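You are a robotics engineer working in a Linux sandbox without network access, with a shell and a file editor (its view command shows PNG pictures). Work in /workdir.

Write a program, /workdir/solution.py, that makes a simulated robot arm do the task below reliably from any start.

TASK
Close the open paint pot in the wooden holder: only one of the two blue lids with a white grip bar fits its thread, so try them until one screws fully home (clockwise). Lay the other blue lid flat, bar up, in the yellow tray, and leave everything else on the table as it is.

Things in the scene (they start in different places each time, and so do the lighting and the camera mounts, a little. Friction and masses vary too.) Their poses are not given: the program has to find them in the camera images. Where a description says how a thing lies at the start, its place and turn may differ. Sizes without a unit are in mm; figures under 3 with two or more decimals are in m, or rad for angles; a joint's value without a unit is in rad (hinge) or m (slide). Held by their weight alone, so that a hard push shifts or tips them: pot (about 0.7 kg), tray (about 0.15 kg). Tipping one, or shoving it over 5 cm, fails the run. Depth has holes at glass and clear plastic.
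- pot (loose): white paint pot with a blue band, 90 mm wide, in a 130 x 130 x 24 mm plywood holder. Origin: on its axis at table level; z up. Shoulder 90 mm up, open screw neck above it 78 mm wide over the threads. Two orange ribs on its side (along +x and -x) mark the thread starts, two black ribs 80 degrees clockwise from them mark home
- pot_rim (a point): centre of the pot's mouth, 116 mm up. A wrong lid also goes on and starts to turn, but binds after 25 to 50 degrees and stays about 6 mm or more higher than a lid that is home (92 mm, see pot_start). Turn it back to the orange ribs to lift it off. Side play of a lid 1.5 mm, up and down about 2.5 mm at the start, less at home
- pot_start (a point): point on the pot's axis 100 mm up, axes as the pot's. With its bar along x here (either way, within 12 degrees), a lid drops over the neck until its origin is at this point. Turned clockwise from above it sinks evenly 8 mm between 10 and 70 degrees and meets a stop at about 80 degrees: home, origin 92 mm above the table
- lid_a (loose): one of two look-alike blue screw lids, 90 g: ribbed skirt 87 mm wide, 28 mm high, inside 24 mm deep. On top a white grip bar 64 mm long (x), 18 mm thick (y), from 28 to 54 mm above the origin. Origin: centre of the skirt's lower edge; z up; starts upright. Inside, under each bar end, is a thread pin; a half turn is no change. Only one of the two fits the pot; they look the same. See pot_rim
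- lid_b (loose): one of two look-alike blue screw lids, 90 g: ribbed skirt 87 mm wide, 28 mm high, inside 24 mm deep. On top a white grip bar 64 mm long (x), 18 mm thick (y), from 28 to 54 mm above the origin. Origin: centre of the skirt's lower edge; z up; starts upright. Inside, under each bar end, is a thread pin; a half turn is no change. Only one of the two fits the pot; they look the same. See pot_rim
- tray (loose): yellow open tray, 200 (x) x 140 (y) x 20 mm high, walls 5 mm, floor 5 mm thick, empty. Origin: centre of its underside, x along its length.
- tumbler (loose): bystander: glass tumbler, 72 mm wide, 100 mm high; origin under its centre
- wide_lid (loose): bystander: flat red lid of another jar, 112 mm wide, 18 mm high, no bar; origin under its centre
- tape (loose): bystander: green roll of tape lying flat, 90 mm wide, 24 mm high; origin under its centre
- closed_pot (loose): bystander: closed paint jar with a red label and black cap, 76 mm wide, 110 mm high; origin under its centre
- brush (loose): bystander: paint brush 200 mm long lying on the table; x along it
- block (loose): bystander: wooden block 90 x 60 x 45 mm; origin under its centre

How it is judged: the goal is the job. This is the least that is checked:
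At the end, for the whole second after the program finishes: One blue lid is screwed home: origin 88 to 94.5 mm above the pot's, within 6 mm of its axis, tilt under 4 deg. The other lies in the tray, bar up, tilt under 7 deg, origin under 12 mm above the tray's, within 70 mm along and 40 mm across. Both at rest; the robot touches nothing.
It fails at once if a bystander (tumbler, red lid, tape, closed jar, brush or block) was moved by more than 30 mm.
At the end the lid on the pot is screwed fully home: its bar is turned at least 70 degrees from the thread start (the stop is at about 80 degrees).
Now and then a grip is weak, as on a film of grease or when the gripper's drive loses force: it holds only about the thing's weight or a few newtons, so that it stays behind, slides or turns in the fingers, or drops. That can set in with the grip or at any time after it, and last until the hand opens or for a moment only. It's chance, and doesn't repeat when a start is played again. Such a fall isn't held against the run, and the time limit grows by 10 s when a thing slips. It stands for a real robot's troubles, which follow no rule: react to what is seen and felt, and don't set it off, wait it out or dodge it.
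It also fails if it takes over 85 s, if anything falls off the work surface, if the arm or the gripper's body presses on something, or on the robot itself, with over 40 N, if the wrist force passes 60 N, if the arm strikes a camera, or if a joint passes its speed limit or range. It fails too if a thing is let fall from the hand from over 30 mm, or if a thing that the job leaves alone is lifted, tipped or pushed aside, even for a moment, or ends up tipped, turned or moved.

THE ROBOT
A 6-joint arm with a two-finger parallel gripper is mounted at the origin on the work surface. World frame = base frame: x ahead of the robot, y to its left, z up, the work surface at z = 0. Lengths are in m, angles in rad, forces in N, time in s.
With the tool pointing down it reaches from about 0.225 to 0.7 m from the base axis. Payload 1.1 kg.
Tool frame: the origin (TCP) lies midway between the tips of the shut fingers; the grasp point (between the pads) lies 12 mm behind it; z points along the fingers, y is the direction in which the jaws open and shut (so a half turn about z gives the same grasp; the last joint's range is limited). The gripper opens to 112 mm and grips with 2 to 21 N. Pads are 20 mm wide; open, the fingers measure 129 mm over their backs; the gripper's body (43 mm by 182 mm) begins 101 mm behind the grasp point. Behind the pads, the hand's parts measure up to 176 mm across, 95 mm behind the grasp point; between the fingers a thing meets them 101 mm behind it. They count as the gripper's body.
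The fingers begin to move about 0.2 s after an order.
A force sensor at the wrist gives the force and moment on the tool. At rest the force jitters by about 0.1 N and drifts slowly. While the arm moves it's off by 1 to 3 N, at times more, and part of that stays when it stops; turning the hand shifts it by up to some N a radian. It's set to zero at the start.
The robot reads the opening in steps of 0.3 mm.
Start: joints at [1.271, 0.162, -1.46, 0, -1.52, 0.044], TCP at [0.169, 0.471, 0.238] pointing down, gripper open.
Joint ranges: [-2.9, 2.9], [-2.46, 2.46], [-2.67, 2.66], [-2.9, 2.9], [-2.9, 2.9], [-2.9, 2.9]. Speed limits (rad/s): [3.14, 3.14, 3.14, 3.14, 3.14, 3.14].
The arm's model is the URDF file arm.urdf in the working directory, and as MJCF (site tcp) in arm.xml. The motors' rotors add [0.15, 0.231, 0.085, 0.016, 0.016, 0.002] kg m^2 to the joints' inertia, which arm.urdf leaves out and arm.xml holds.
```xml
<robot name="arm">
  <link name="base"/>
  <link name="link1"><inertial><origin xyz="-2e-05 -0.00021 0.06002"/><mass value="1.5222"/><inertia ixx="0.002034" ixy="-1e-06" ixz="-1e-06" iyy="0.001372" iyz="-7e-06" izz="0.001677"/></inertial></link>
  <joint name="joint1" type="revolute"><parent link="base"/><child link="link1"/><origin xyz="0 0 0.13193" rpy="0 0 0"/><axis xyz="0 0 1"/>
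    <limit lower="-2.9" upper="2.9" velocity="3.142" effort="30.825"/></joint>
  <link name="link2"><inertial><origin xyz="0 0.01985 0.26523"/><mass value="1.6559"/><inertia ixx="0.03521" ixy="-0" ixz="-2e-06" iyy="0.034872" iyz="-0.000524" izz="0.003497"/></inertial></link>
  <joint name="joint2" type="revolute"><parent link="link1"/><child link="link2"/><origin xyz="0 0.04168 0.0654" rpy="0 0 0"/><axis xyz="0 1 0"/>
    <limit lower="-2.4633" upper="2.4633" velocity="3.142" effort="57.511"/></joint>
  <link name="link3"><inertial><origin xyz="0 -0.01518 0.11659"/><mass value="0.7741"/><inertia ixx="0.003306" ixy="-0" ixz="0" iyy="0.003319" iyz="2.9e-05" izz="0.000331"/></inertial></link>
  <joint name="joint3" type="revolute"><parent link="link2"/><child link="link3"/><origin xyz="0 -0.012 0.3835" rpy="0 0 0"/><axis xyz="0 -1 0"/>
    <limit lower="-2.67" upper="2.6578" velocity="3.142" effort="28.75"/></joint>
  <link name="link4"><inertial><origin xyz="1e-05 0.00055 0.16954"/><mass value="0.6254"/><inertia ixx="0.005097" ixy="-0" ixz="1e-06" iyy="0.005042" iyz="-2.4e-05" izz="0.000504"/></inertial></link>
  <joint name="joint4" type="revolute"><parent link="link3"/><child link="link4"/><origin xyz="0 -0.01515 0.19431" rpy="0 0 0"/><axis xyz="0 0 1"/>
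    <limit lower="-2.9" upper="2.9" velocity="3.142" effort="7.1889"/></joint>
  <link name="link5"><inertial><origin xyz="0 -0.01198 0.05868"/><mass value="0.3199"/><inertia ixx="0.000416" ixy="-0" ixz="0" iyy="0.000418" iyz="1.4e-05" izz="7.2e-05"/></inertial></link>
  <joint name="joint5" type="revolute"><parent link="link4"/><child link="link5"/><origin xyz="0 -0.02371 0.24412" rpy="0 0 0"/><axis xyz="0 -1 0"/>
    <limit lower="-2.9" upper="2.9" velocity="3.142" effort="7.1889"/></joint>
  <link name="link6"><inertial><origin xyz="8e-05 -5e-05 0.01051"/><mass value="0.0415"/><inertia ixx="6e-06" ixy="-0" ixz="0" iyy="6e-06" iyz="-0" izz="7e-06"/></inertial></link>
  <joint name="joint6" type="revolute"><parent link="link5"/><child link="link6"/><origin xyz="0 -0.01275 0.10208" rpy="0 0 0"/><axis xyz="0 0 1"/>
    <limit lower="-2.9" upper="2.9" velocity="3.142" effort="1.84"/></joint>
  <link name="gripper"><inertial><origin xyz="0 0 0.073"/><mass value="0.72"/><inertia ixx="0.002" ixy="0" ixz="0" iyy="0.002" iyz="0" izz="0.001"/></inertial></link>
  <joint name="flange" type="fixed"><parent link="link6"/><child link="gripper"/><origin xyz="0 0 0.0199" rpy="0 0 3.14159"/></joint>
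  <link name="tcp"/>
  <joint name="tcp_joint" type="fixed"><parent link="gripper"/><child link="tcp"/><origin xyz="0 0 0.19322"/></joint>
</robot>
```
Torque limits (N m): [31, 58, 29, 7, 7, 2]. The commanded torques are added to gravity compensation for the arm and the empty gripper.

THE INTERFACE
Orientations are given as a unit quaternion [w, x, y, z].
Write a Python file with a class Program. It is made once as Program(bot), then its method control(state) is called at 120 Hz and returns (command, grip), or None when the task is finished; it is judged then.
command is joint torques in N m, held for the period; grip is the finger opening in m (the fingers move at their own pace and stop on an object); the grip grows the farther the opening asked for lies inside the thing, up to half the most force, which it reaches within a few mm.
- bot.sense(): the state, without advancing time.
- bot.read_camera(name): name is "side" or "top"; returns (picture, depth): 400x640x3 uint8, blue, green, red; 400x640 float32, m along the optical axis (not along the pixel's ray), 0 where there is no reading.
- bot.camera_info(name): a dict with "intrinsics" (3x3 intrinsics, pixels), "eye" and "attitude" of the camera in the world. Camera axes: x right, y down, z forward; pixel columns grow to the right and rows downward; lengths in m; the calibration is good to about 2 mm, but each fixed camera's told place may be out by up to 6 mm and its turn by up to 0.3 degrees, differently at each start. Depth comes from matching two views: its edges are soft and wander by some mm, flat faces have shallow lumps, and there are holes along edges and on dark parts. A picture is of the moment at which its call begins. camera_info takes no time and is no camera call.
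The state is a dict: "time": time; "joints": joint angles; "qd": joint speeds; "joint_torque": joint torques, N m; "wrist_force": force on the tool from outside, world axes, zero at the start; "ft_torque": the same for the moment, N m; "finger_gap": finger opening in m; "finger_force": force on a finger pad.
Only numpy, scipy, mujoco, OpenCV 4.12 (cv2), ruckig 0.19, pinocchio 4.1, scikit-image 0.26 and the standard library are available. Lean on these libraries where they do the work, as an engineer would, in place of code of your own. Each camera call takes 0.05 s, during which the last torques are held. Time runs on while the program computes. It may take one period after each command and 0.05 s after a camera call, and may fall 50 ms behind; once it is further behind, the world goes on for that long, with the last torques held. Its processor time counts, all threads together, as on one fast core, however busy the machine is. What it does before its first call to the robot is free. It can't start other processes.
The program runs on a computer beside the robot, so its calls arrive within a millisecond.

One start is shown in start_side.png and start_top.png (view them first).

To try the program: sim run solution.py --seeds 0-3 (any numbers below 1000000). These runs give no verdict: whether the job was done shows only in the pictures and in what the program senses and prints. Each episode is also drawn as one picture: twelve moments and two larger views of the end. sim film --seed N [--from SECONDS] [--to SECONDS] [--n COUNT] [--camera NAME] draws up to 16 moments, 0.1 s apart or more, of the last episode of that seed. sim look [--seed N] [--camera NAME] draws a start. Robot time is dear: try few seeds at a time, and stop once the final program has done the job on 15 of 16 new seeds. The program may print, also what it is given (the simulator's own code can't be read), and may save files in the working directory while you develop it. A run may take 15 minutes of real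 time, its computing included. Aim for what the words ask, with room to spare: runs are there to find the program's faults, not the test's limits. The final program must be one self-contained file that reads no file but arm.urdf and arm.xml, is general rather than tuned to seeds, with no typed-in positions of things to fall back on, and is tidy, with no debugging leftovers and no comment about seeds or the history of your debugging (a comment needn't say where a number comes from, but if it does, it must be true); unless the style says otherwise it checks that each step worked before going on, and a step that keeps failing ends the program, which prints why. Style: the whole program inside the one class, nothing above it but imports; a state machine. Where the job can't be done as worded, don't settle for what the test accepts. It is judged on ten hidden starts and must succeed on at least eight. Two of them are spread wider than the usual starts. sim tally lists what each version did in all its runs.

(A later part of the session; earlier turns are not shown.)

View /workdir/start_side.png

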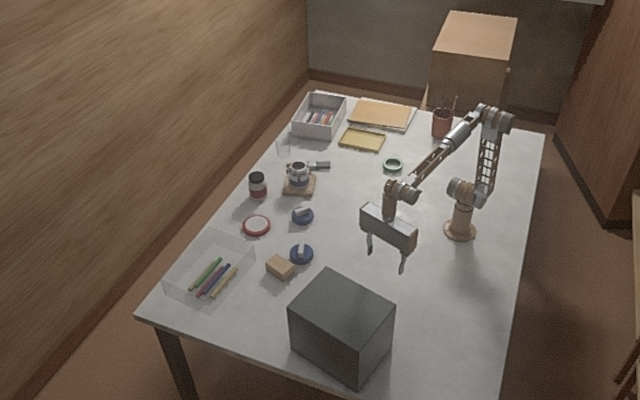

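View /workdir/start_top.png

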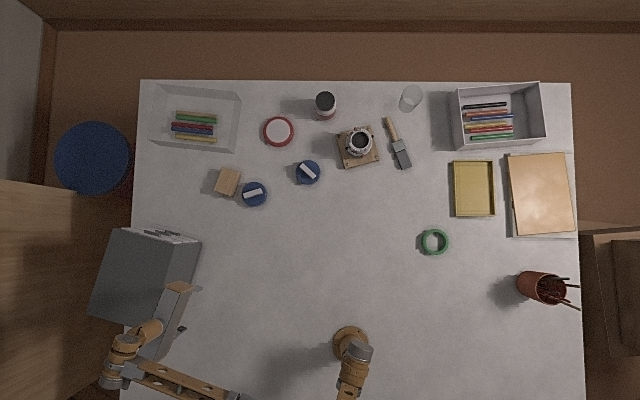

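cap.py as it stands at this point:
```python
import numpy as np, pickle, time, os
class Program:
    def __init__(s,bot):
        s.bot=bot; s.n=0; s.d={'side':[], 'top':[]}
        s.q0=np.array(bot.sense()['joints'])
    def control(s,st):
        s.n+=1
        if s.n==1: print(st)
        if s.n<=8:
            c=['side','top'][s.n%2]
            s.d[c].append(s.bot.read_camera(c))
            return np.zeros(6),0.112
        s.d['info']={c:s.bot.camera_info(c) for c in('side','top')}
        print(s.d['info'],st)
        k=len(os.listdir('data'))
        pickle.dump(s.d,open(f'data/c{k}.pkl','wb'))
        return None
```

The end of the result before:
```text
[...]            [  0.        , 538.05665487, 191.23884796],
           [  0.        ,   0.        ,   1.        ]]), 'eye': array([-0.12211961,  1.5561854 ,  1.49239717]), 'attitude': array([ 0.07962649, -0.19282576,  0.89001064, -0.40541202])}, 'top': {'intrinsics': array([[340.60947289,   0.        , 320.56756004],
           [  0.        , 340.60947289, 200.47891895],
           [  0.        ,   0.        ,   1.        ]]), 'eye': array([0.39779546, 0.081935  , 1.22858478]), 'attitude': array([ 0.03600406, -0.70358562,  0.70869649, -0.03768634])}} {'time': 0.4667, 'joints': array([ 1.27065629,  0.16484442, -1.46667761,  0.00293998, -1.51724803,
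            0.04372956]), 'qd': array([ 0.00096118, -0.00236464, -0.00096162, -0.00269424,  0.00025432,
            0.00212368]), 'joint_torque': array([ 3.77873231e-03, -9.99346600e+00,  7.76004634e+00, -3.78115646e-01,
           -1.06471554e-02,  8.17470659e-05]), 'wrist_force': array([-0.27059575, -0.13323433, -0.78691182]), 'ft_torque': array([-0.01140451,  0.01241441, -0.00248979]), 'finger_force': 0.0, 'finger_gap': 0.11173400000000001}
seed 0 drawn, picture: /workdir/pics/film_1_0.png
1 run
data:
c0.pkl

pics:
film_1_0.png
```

```bash
cd /workdir; sed -i 's/print(st)/pass/; s/print(s.d\[.info.\],st)/print(len(os.listdir("data")))/' cap.py; for i in 1 2 3 4 5 6 7 8 9 10 11; do sim run cap.py --seeds $i | grep -A1 printed | tail -1; done
cat > view.py <<'E'
import pickle,numpy as np,cv2
ims=[]
for k in range(12):
    d=pickle.load(open(f'data/c{k}.pkl','rb'))
    ims.append(d['top'][0][0]); print(k,{c:(d['info'][c]['eye'].round(2),d['info'][c]['intrinsics'][0,0].round()) for c in d['info']})
cv2.imwrite('a.png',np.vstack([np.hstack(ims[i:i+3]) for i in range(0,12,3)]))
ims=[pickle.load(open(f'data/c{k}.pkl','rb'))['side'][0][0] for k in range(12)]
cv2.imwrite('b.png',np.vstack([np.hstack(ims[i:i+3]) for i in range(0,12,3)]))
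E
python3 view.py
```

View /workdir/a.png

View /workdir/b.png

View /workdir/pics/film_1_0.png

```text
    1
    2
    3
    4
    5
    6
    7
    8
    9
    10
    11
0 {'side': (array([-0.12,  1.56,  1.49]), np.float64(538.0)), 'top': (array([0.4 , 0.08, 1.23]), np.float64(341.0))}
1 {'side': (array([-0.12,  1.57,  1.51]), np.float64(538.0)), 'top': (array([0.38, 0.09, 1.25]), np.float64(341.0))}
2 {'side': (array([-0.13,  1.57,  1.53]), np.float64(538.0)), 'top': (array([0.39, 0.11, 1.26]), np.float64(341.0))}
3 {'side': (array([-0.14,  1.58,  1.49]), np.float64(538.0)), 'top': (array([0.4 , 0.09, 1.26]), np.float64(341.0))}
4 {'side': (array([-0.11,  1.54,  1.52]), np.float64(538.0)), 'top': (array([0.38, 0.08, 1.25]), np.float64(341.0))}
5 {'side': (array([-0.14,  1.57,  1.51]), np.float64(538.0)), 'top': (array([0.39, 0.1 , 1.24]), np.float64(341.0))}
6 {'side': (array([-0.12,  1.56,  1.51]), np.float64(538.0)), 'top': (array([0.42, 0.08, 1.24]), np.float64(341.0))}
7 {'side': (array([-0.14,  1.55,  1.51]), np.float64(538.0)), 'top': (array([0.38, 0.08, 1.23]), np.float64(341.0))}
8 {'side': (array([-0.11,  1.56,  1.53]), np.float64(538.0)), 'top': (array([0.41, 0.1 , 1.25]), np.float64(341.0))}
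9 {'side': (array([-0.11,  1.57,  1.52]), np.float64(538.0)), 'top': (array([0.39, 0.09, 1.25]), np.float64(341.0))}
10 {'side': (array([-0.11,  1.58,  1.53]), np.float64(538.0)), 'top': (array([0.42, 0.08, 1.26]), np.float64(341.0))}
11 {'side': (array([-0.12,  1.55,  1.53]), np.float64(538.0)), 'top': (array([0.39, 0.08, 1.26]), np.float64(341.0))}
```

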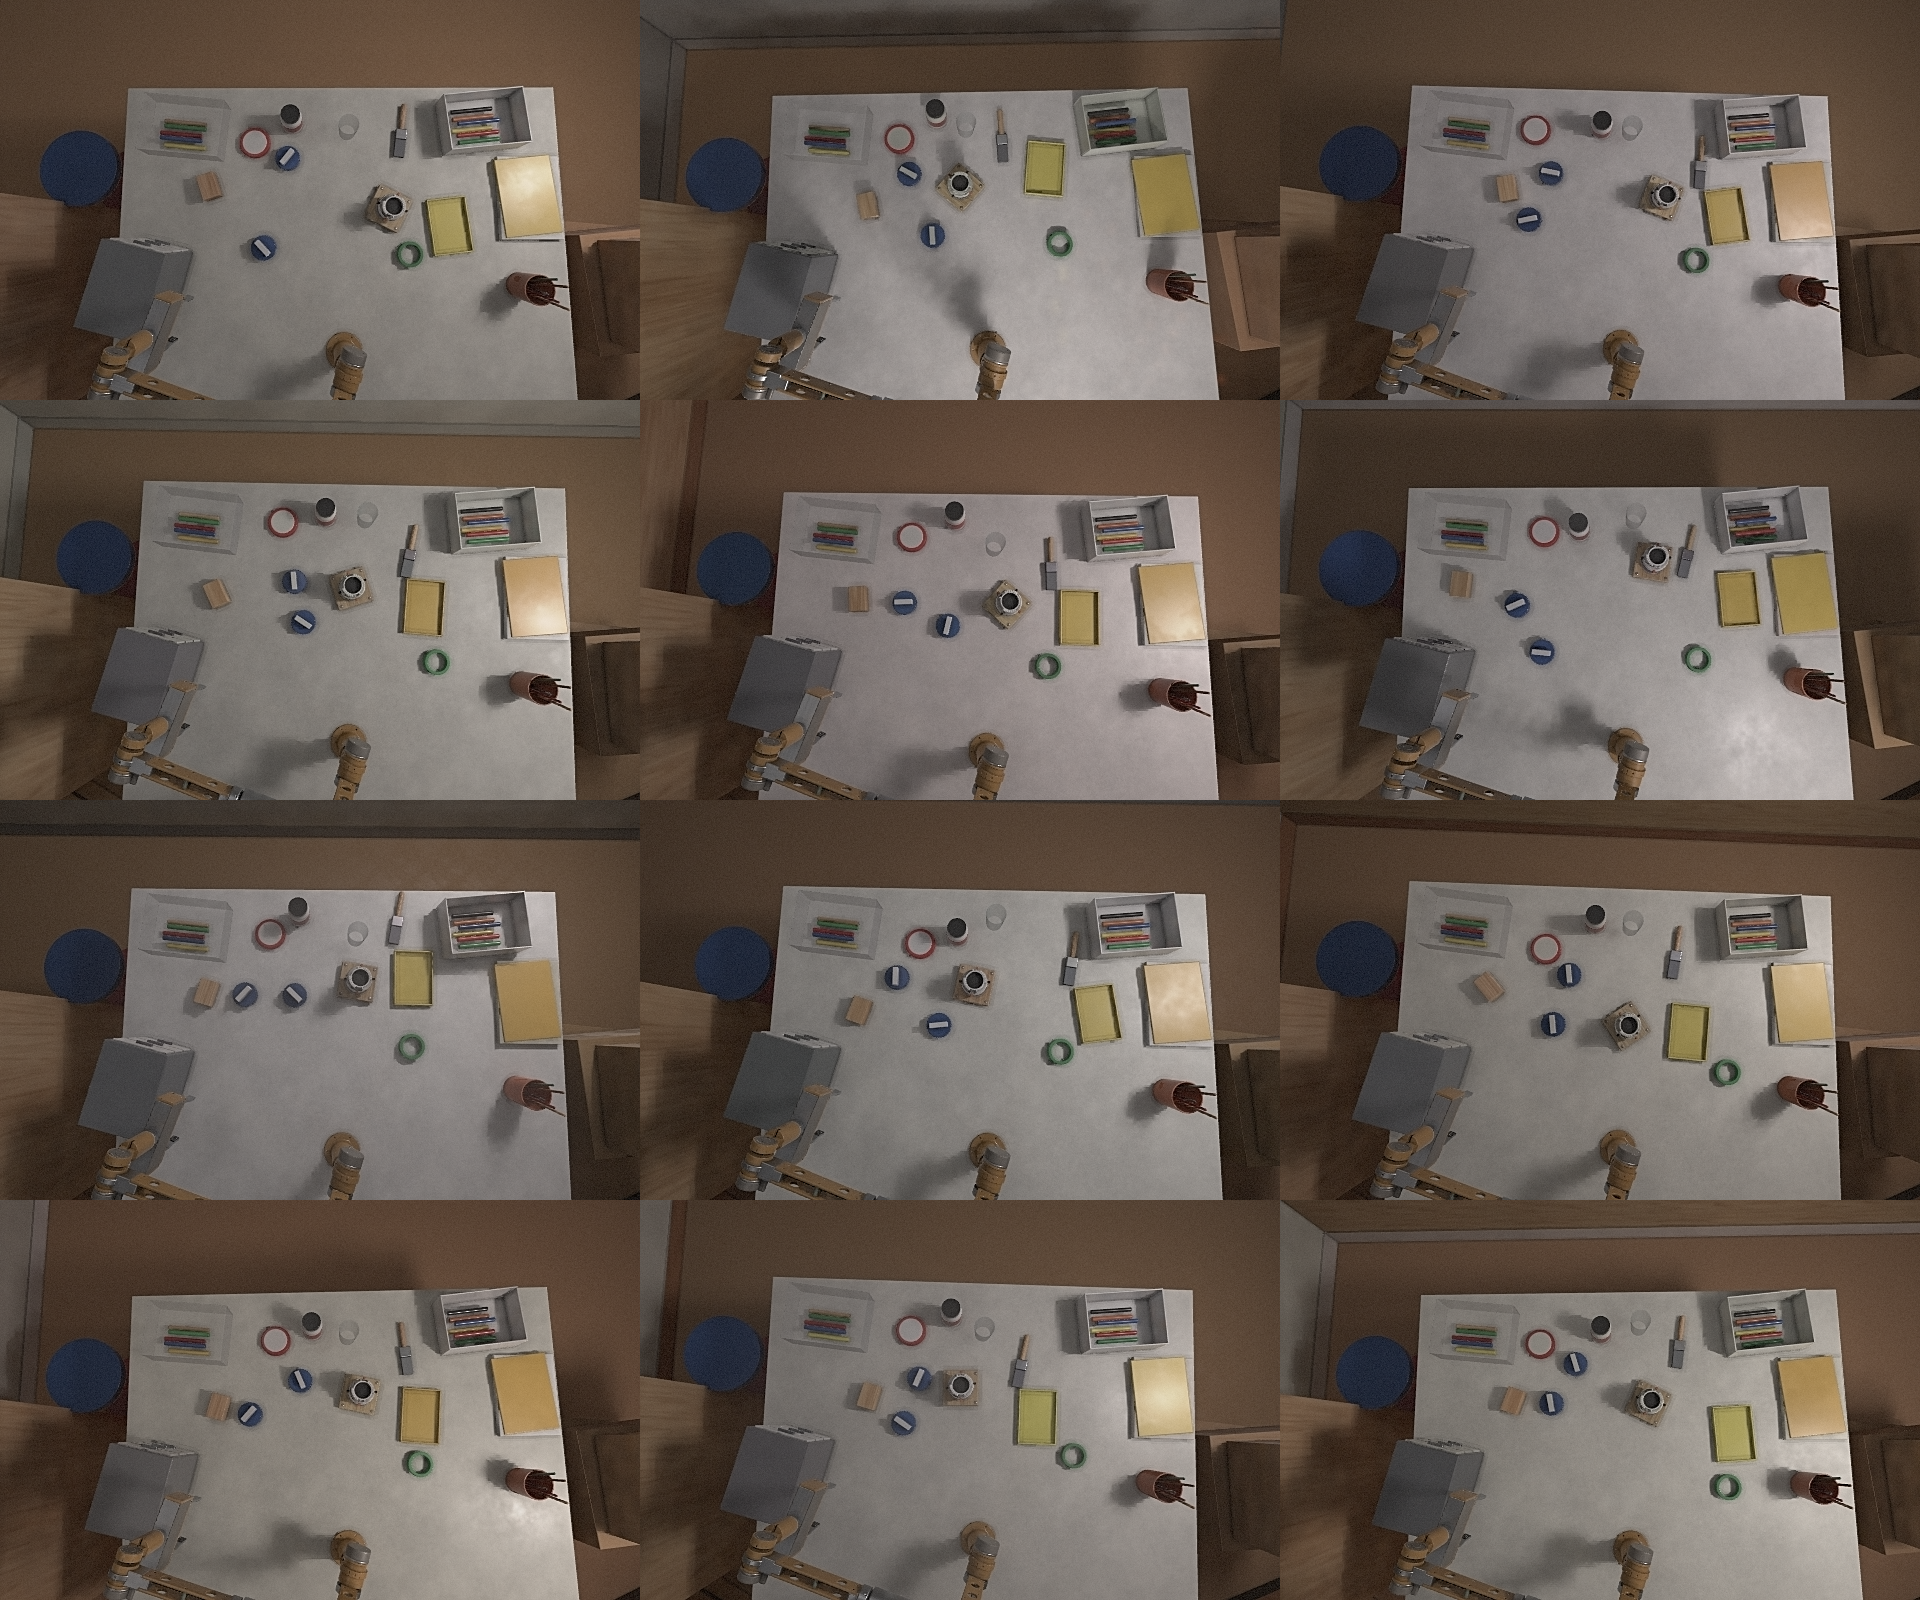

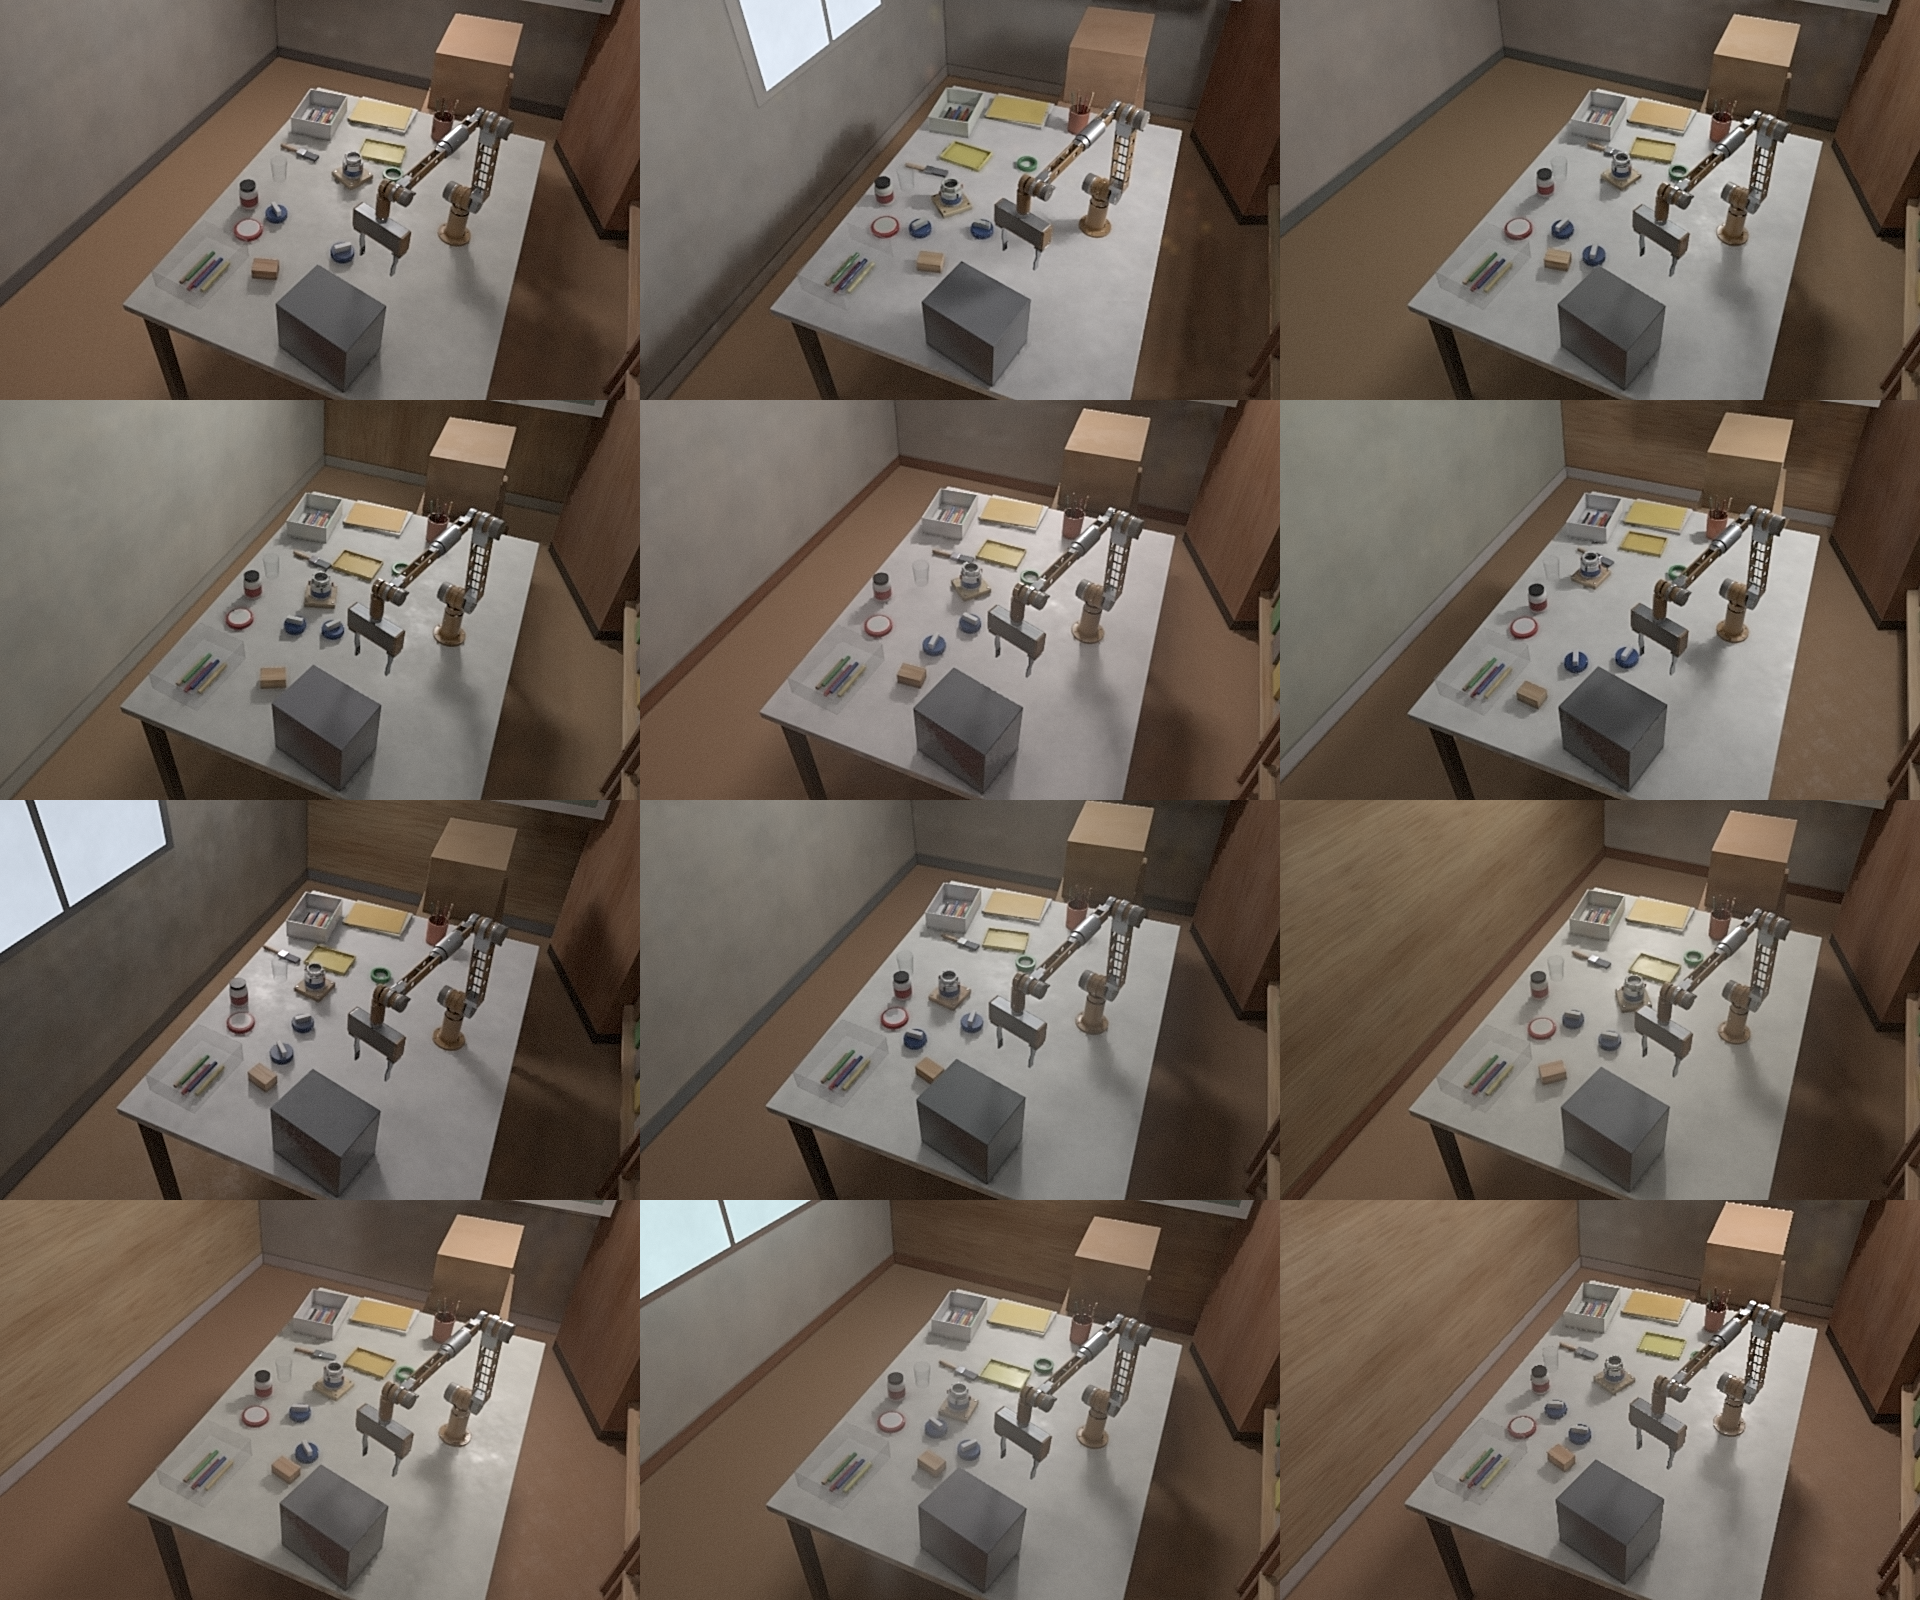

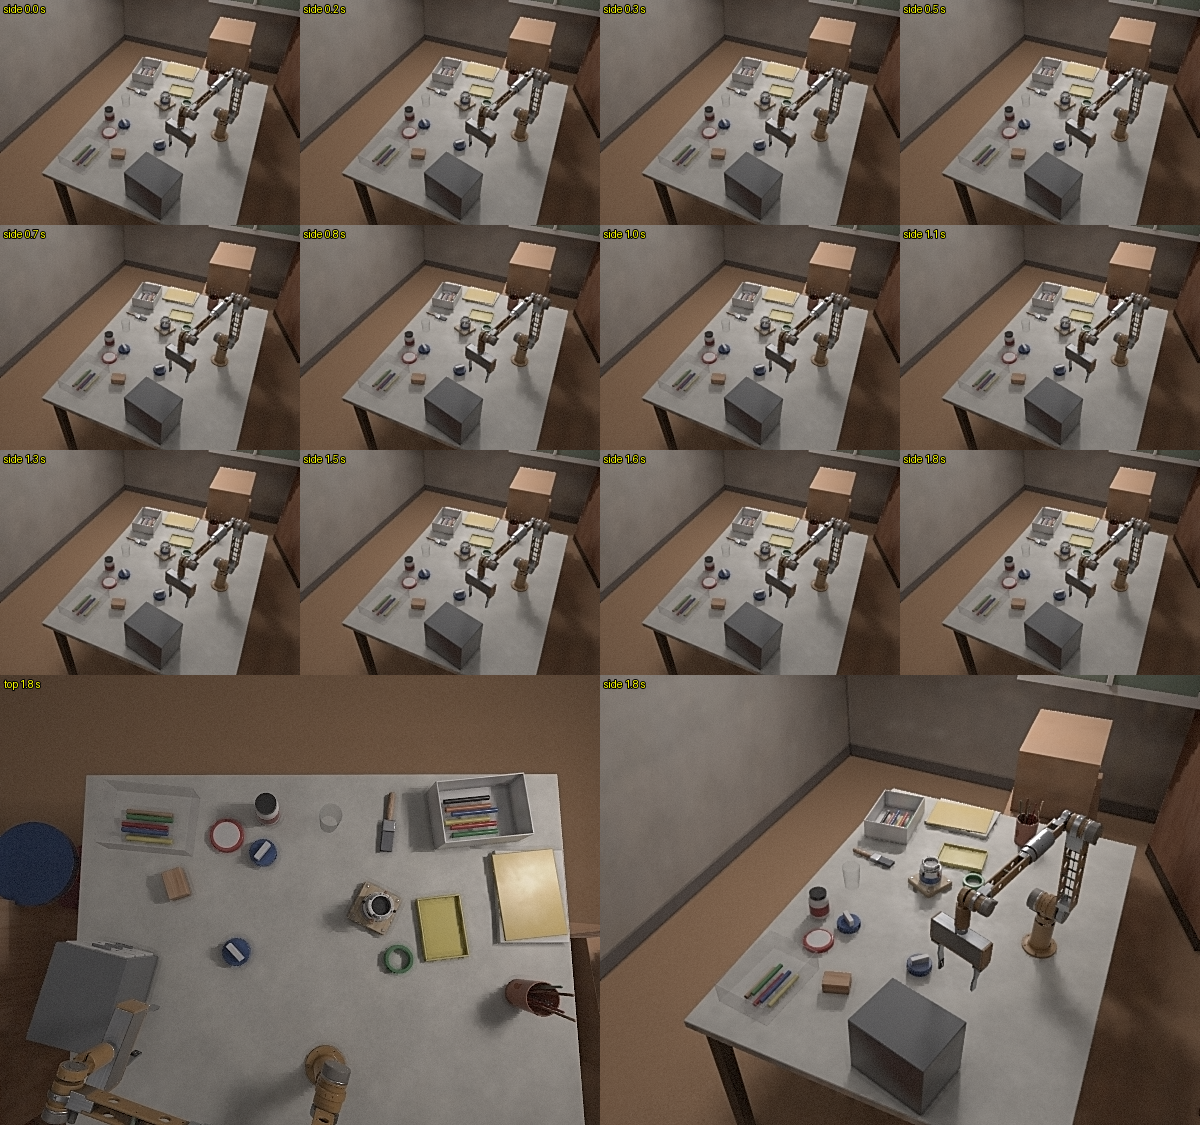

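```bash
cd /workdir; cat > view2.py <<'E'
import pickle,numpy as np,cv2
from scipy.spatial.transform import Rotation as Ro
P=[(393,206),(320,183),(386,194),(352,185),(370,200),(377,156),(360,178),(334,180),(348,224),(362,189),(321,184),(372,199)]
rows=[];rs=[];rd=[]
for k in range(12):
    d=pickle.load(open(f'data/c{k}.pkl','rb'))
    im=np.mean([f[0] for f in d['top']],0); u,v=P[k]
    rows.append(cv2.resize(np.clip(im[v-30:v+30,u-30:u+30]*1.4,0,255).astype('u1'),None,fx=8,fy=8,interpolation=cv2.INTER_CUBIC))
    I=d['info']['top'];R=Ro.from_quat(I['attitude'],scalar_first=True).as_matrix()
    dep=d['top'][0][1]; vv,uu=np.mgrid[:400,:640]
    X=(np.stack([uu,vv,np.ones_like(uu)],-1)@np.linalg.inv(I['intrinsics']).T*dep[...,None])@R.T+I['eye']
    z=np.where(dep>0,X[...,2],-1)
    print(k,np.median(z[230:300,280:380]),np.std(z[270:300,280:380]), np.std(d['top'][0][0][270:300,280:380].astype(float)-d['top'][1][0][270:300,280:380]),np.std((d['top'][0][1]-d['top'][1][1])[270:300,280:380]))
    c=cv2.applyColorMap(np.clip((z+.01)/.14*255,0,255).astype('u1'),cv2.COLORMAP_TURBO); c[dep==0]=0
    rd.append(cv2.resize(c[100:300,170:490],None,fx=2,fy=2,interpolation=0))
    r=R@np.linalg.inv(I['intrinsics'])@[u,v,1]; p=I['eye']+r*(0.116-I['eye'][2])/r[2]; p[2]=.06
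    I=d['info']['side'];R=Ro.from_quat(I['attitude'],scalar_first=True).as_matrix()
    q=I['intrinsics']@R.T@(p-I['eye']);u,v=(q[:2]/q[2]).astype(int)
    im=np.mean([f[0] for f in d['side']],0)
    rs.append(cv2.resize(np.clip(im[v-30:v+30,u-30:u+30]*1.4,0,255).astype('u1'),None,fx=8,fy=8,interpolation=cv2.INTER_CUBIC))
g=lambda r,n:np.vstack([np.hstack(r[i:i+n]) for i in range(0,12,n)])
cv2.imwrite('a.png',g(rows,4));cv2.imwrite('b.png',g(rs,4));cv2.imwrite('c.png',g(rd,3))
E
python3 view2.py
```

View /workdir/a.png

View /workdir/b.png

View /workdir/c.png

```text
0 -0.0018517506992701271 0.07048781215732816 3.3076038079880856 0.11217743
1 -0.004638550382860651 0.07481502495444356 3.2888412609163997 0.120781586
2 0.00538350374330876 0.07097225429636196 3.18030247610289 0.11867845
3 0.002307134586401971 0.04487823159452681 3.2874882828500764 0.1006887
4 -0.004280405014666866 0.0679179381916873 3.2590318944264554 0.11005063
5 -0.0050261275029680474 0.0654353746208271 3.1432985662426676 0.113880776
6 0.00038120387495133023 0.06825289781274034 3.1772412833839843 0.11787502
7 -0.003848175273771126 0.060237666282107534 3.228809290140681 0.11694732
8 0.002730217878774588 0.0683738866720613 3.241220161575339 0.10494335
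9 0.0020784174201614602 0.048425750787600294 3.240126333080392 0.074294135
10 0.0002966860559233675 0.06825936706400837 3.302372091709044 0.115581065
11 0.00258581795786772 0.06337477124560197 3.211862664837614 0.11254623
```

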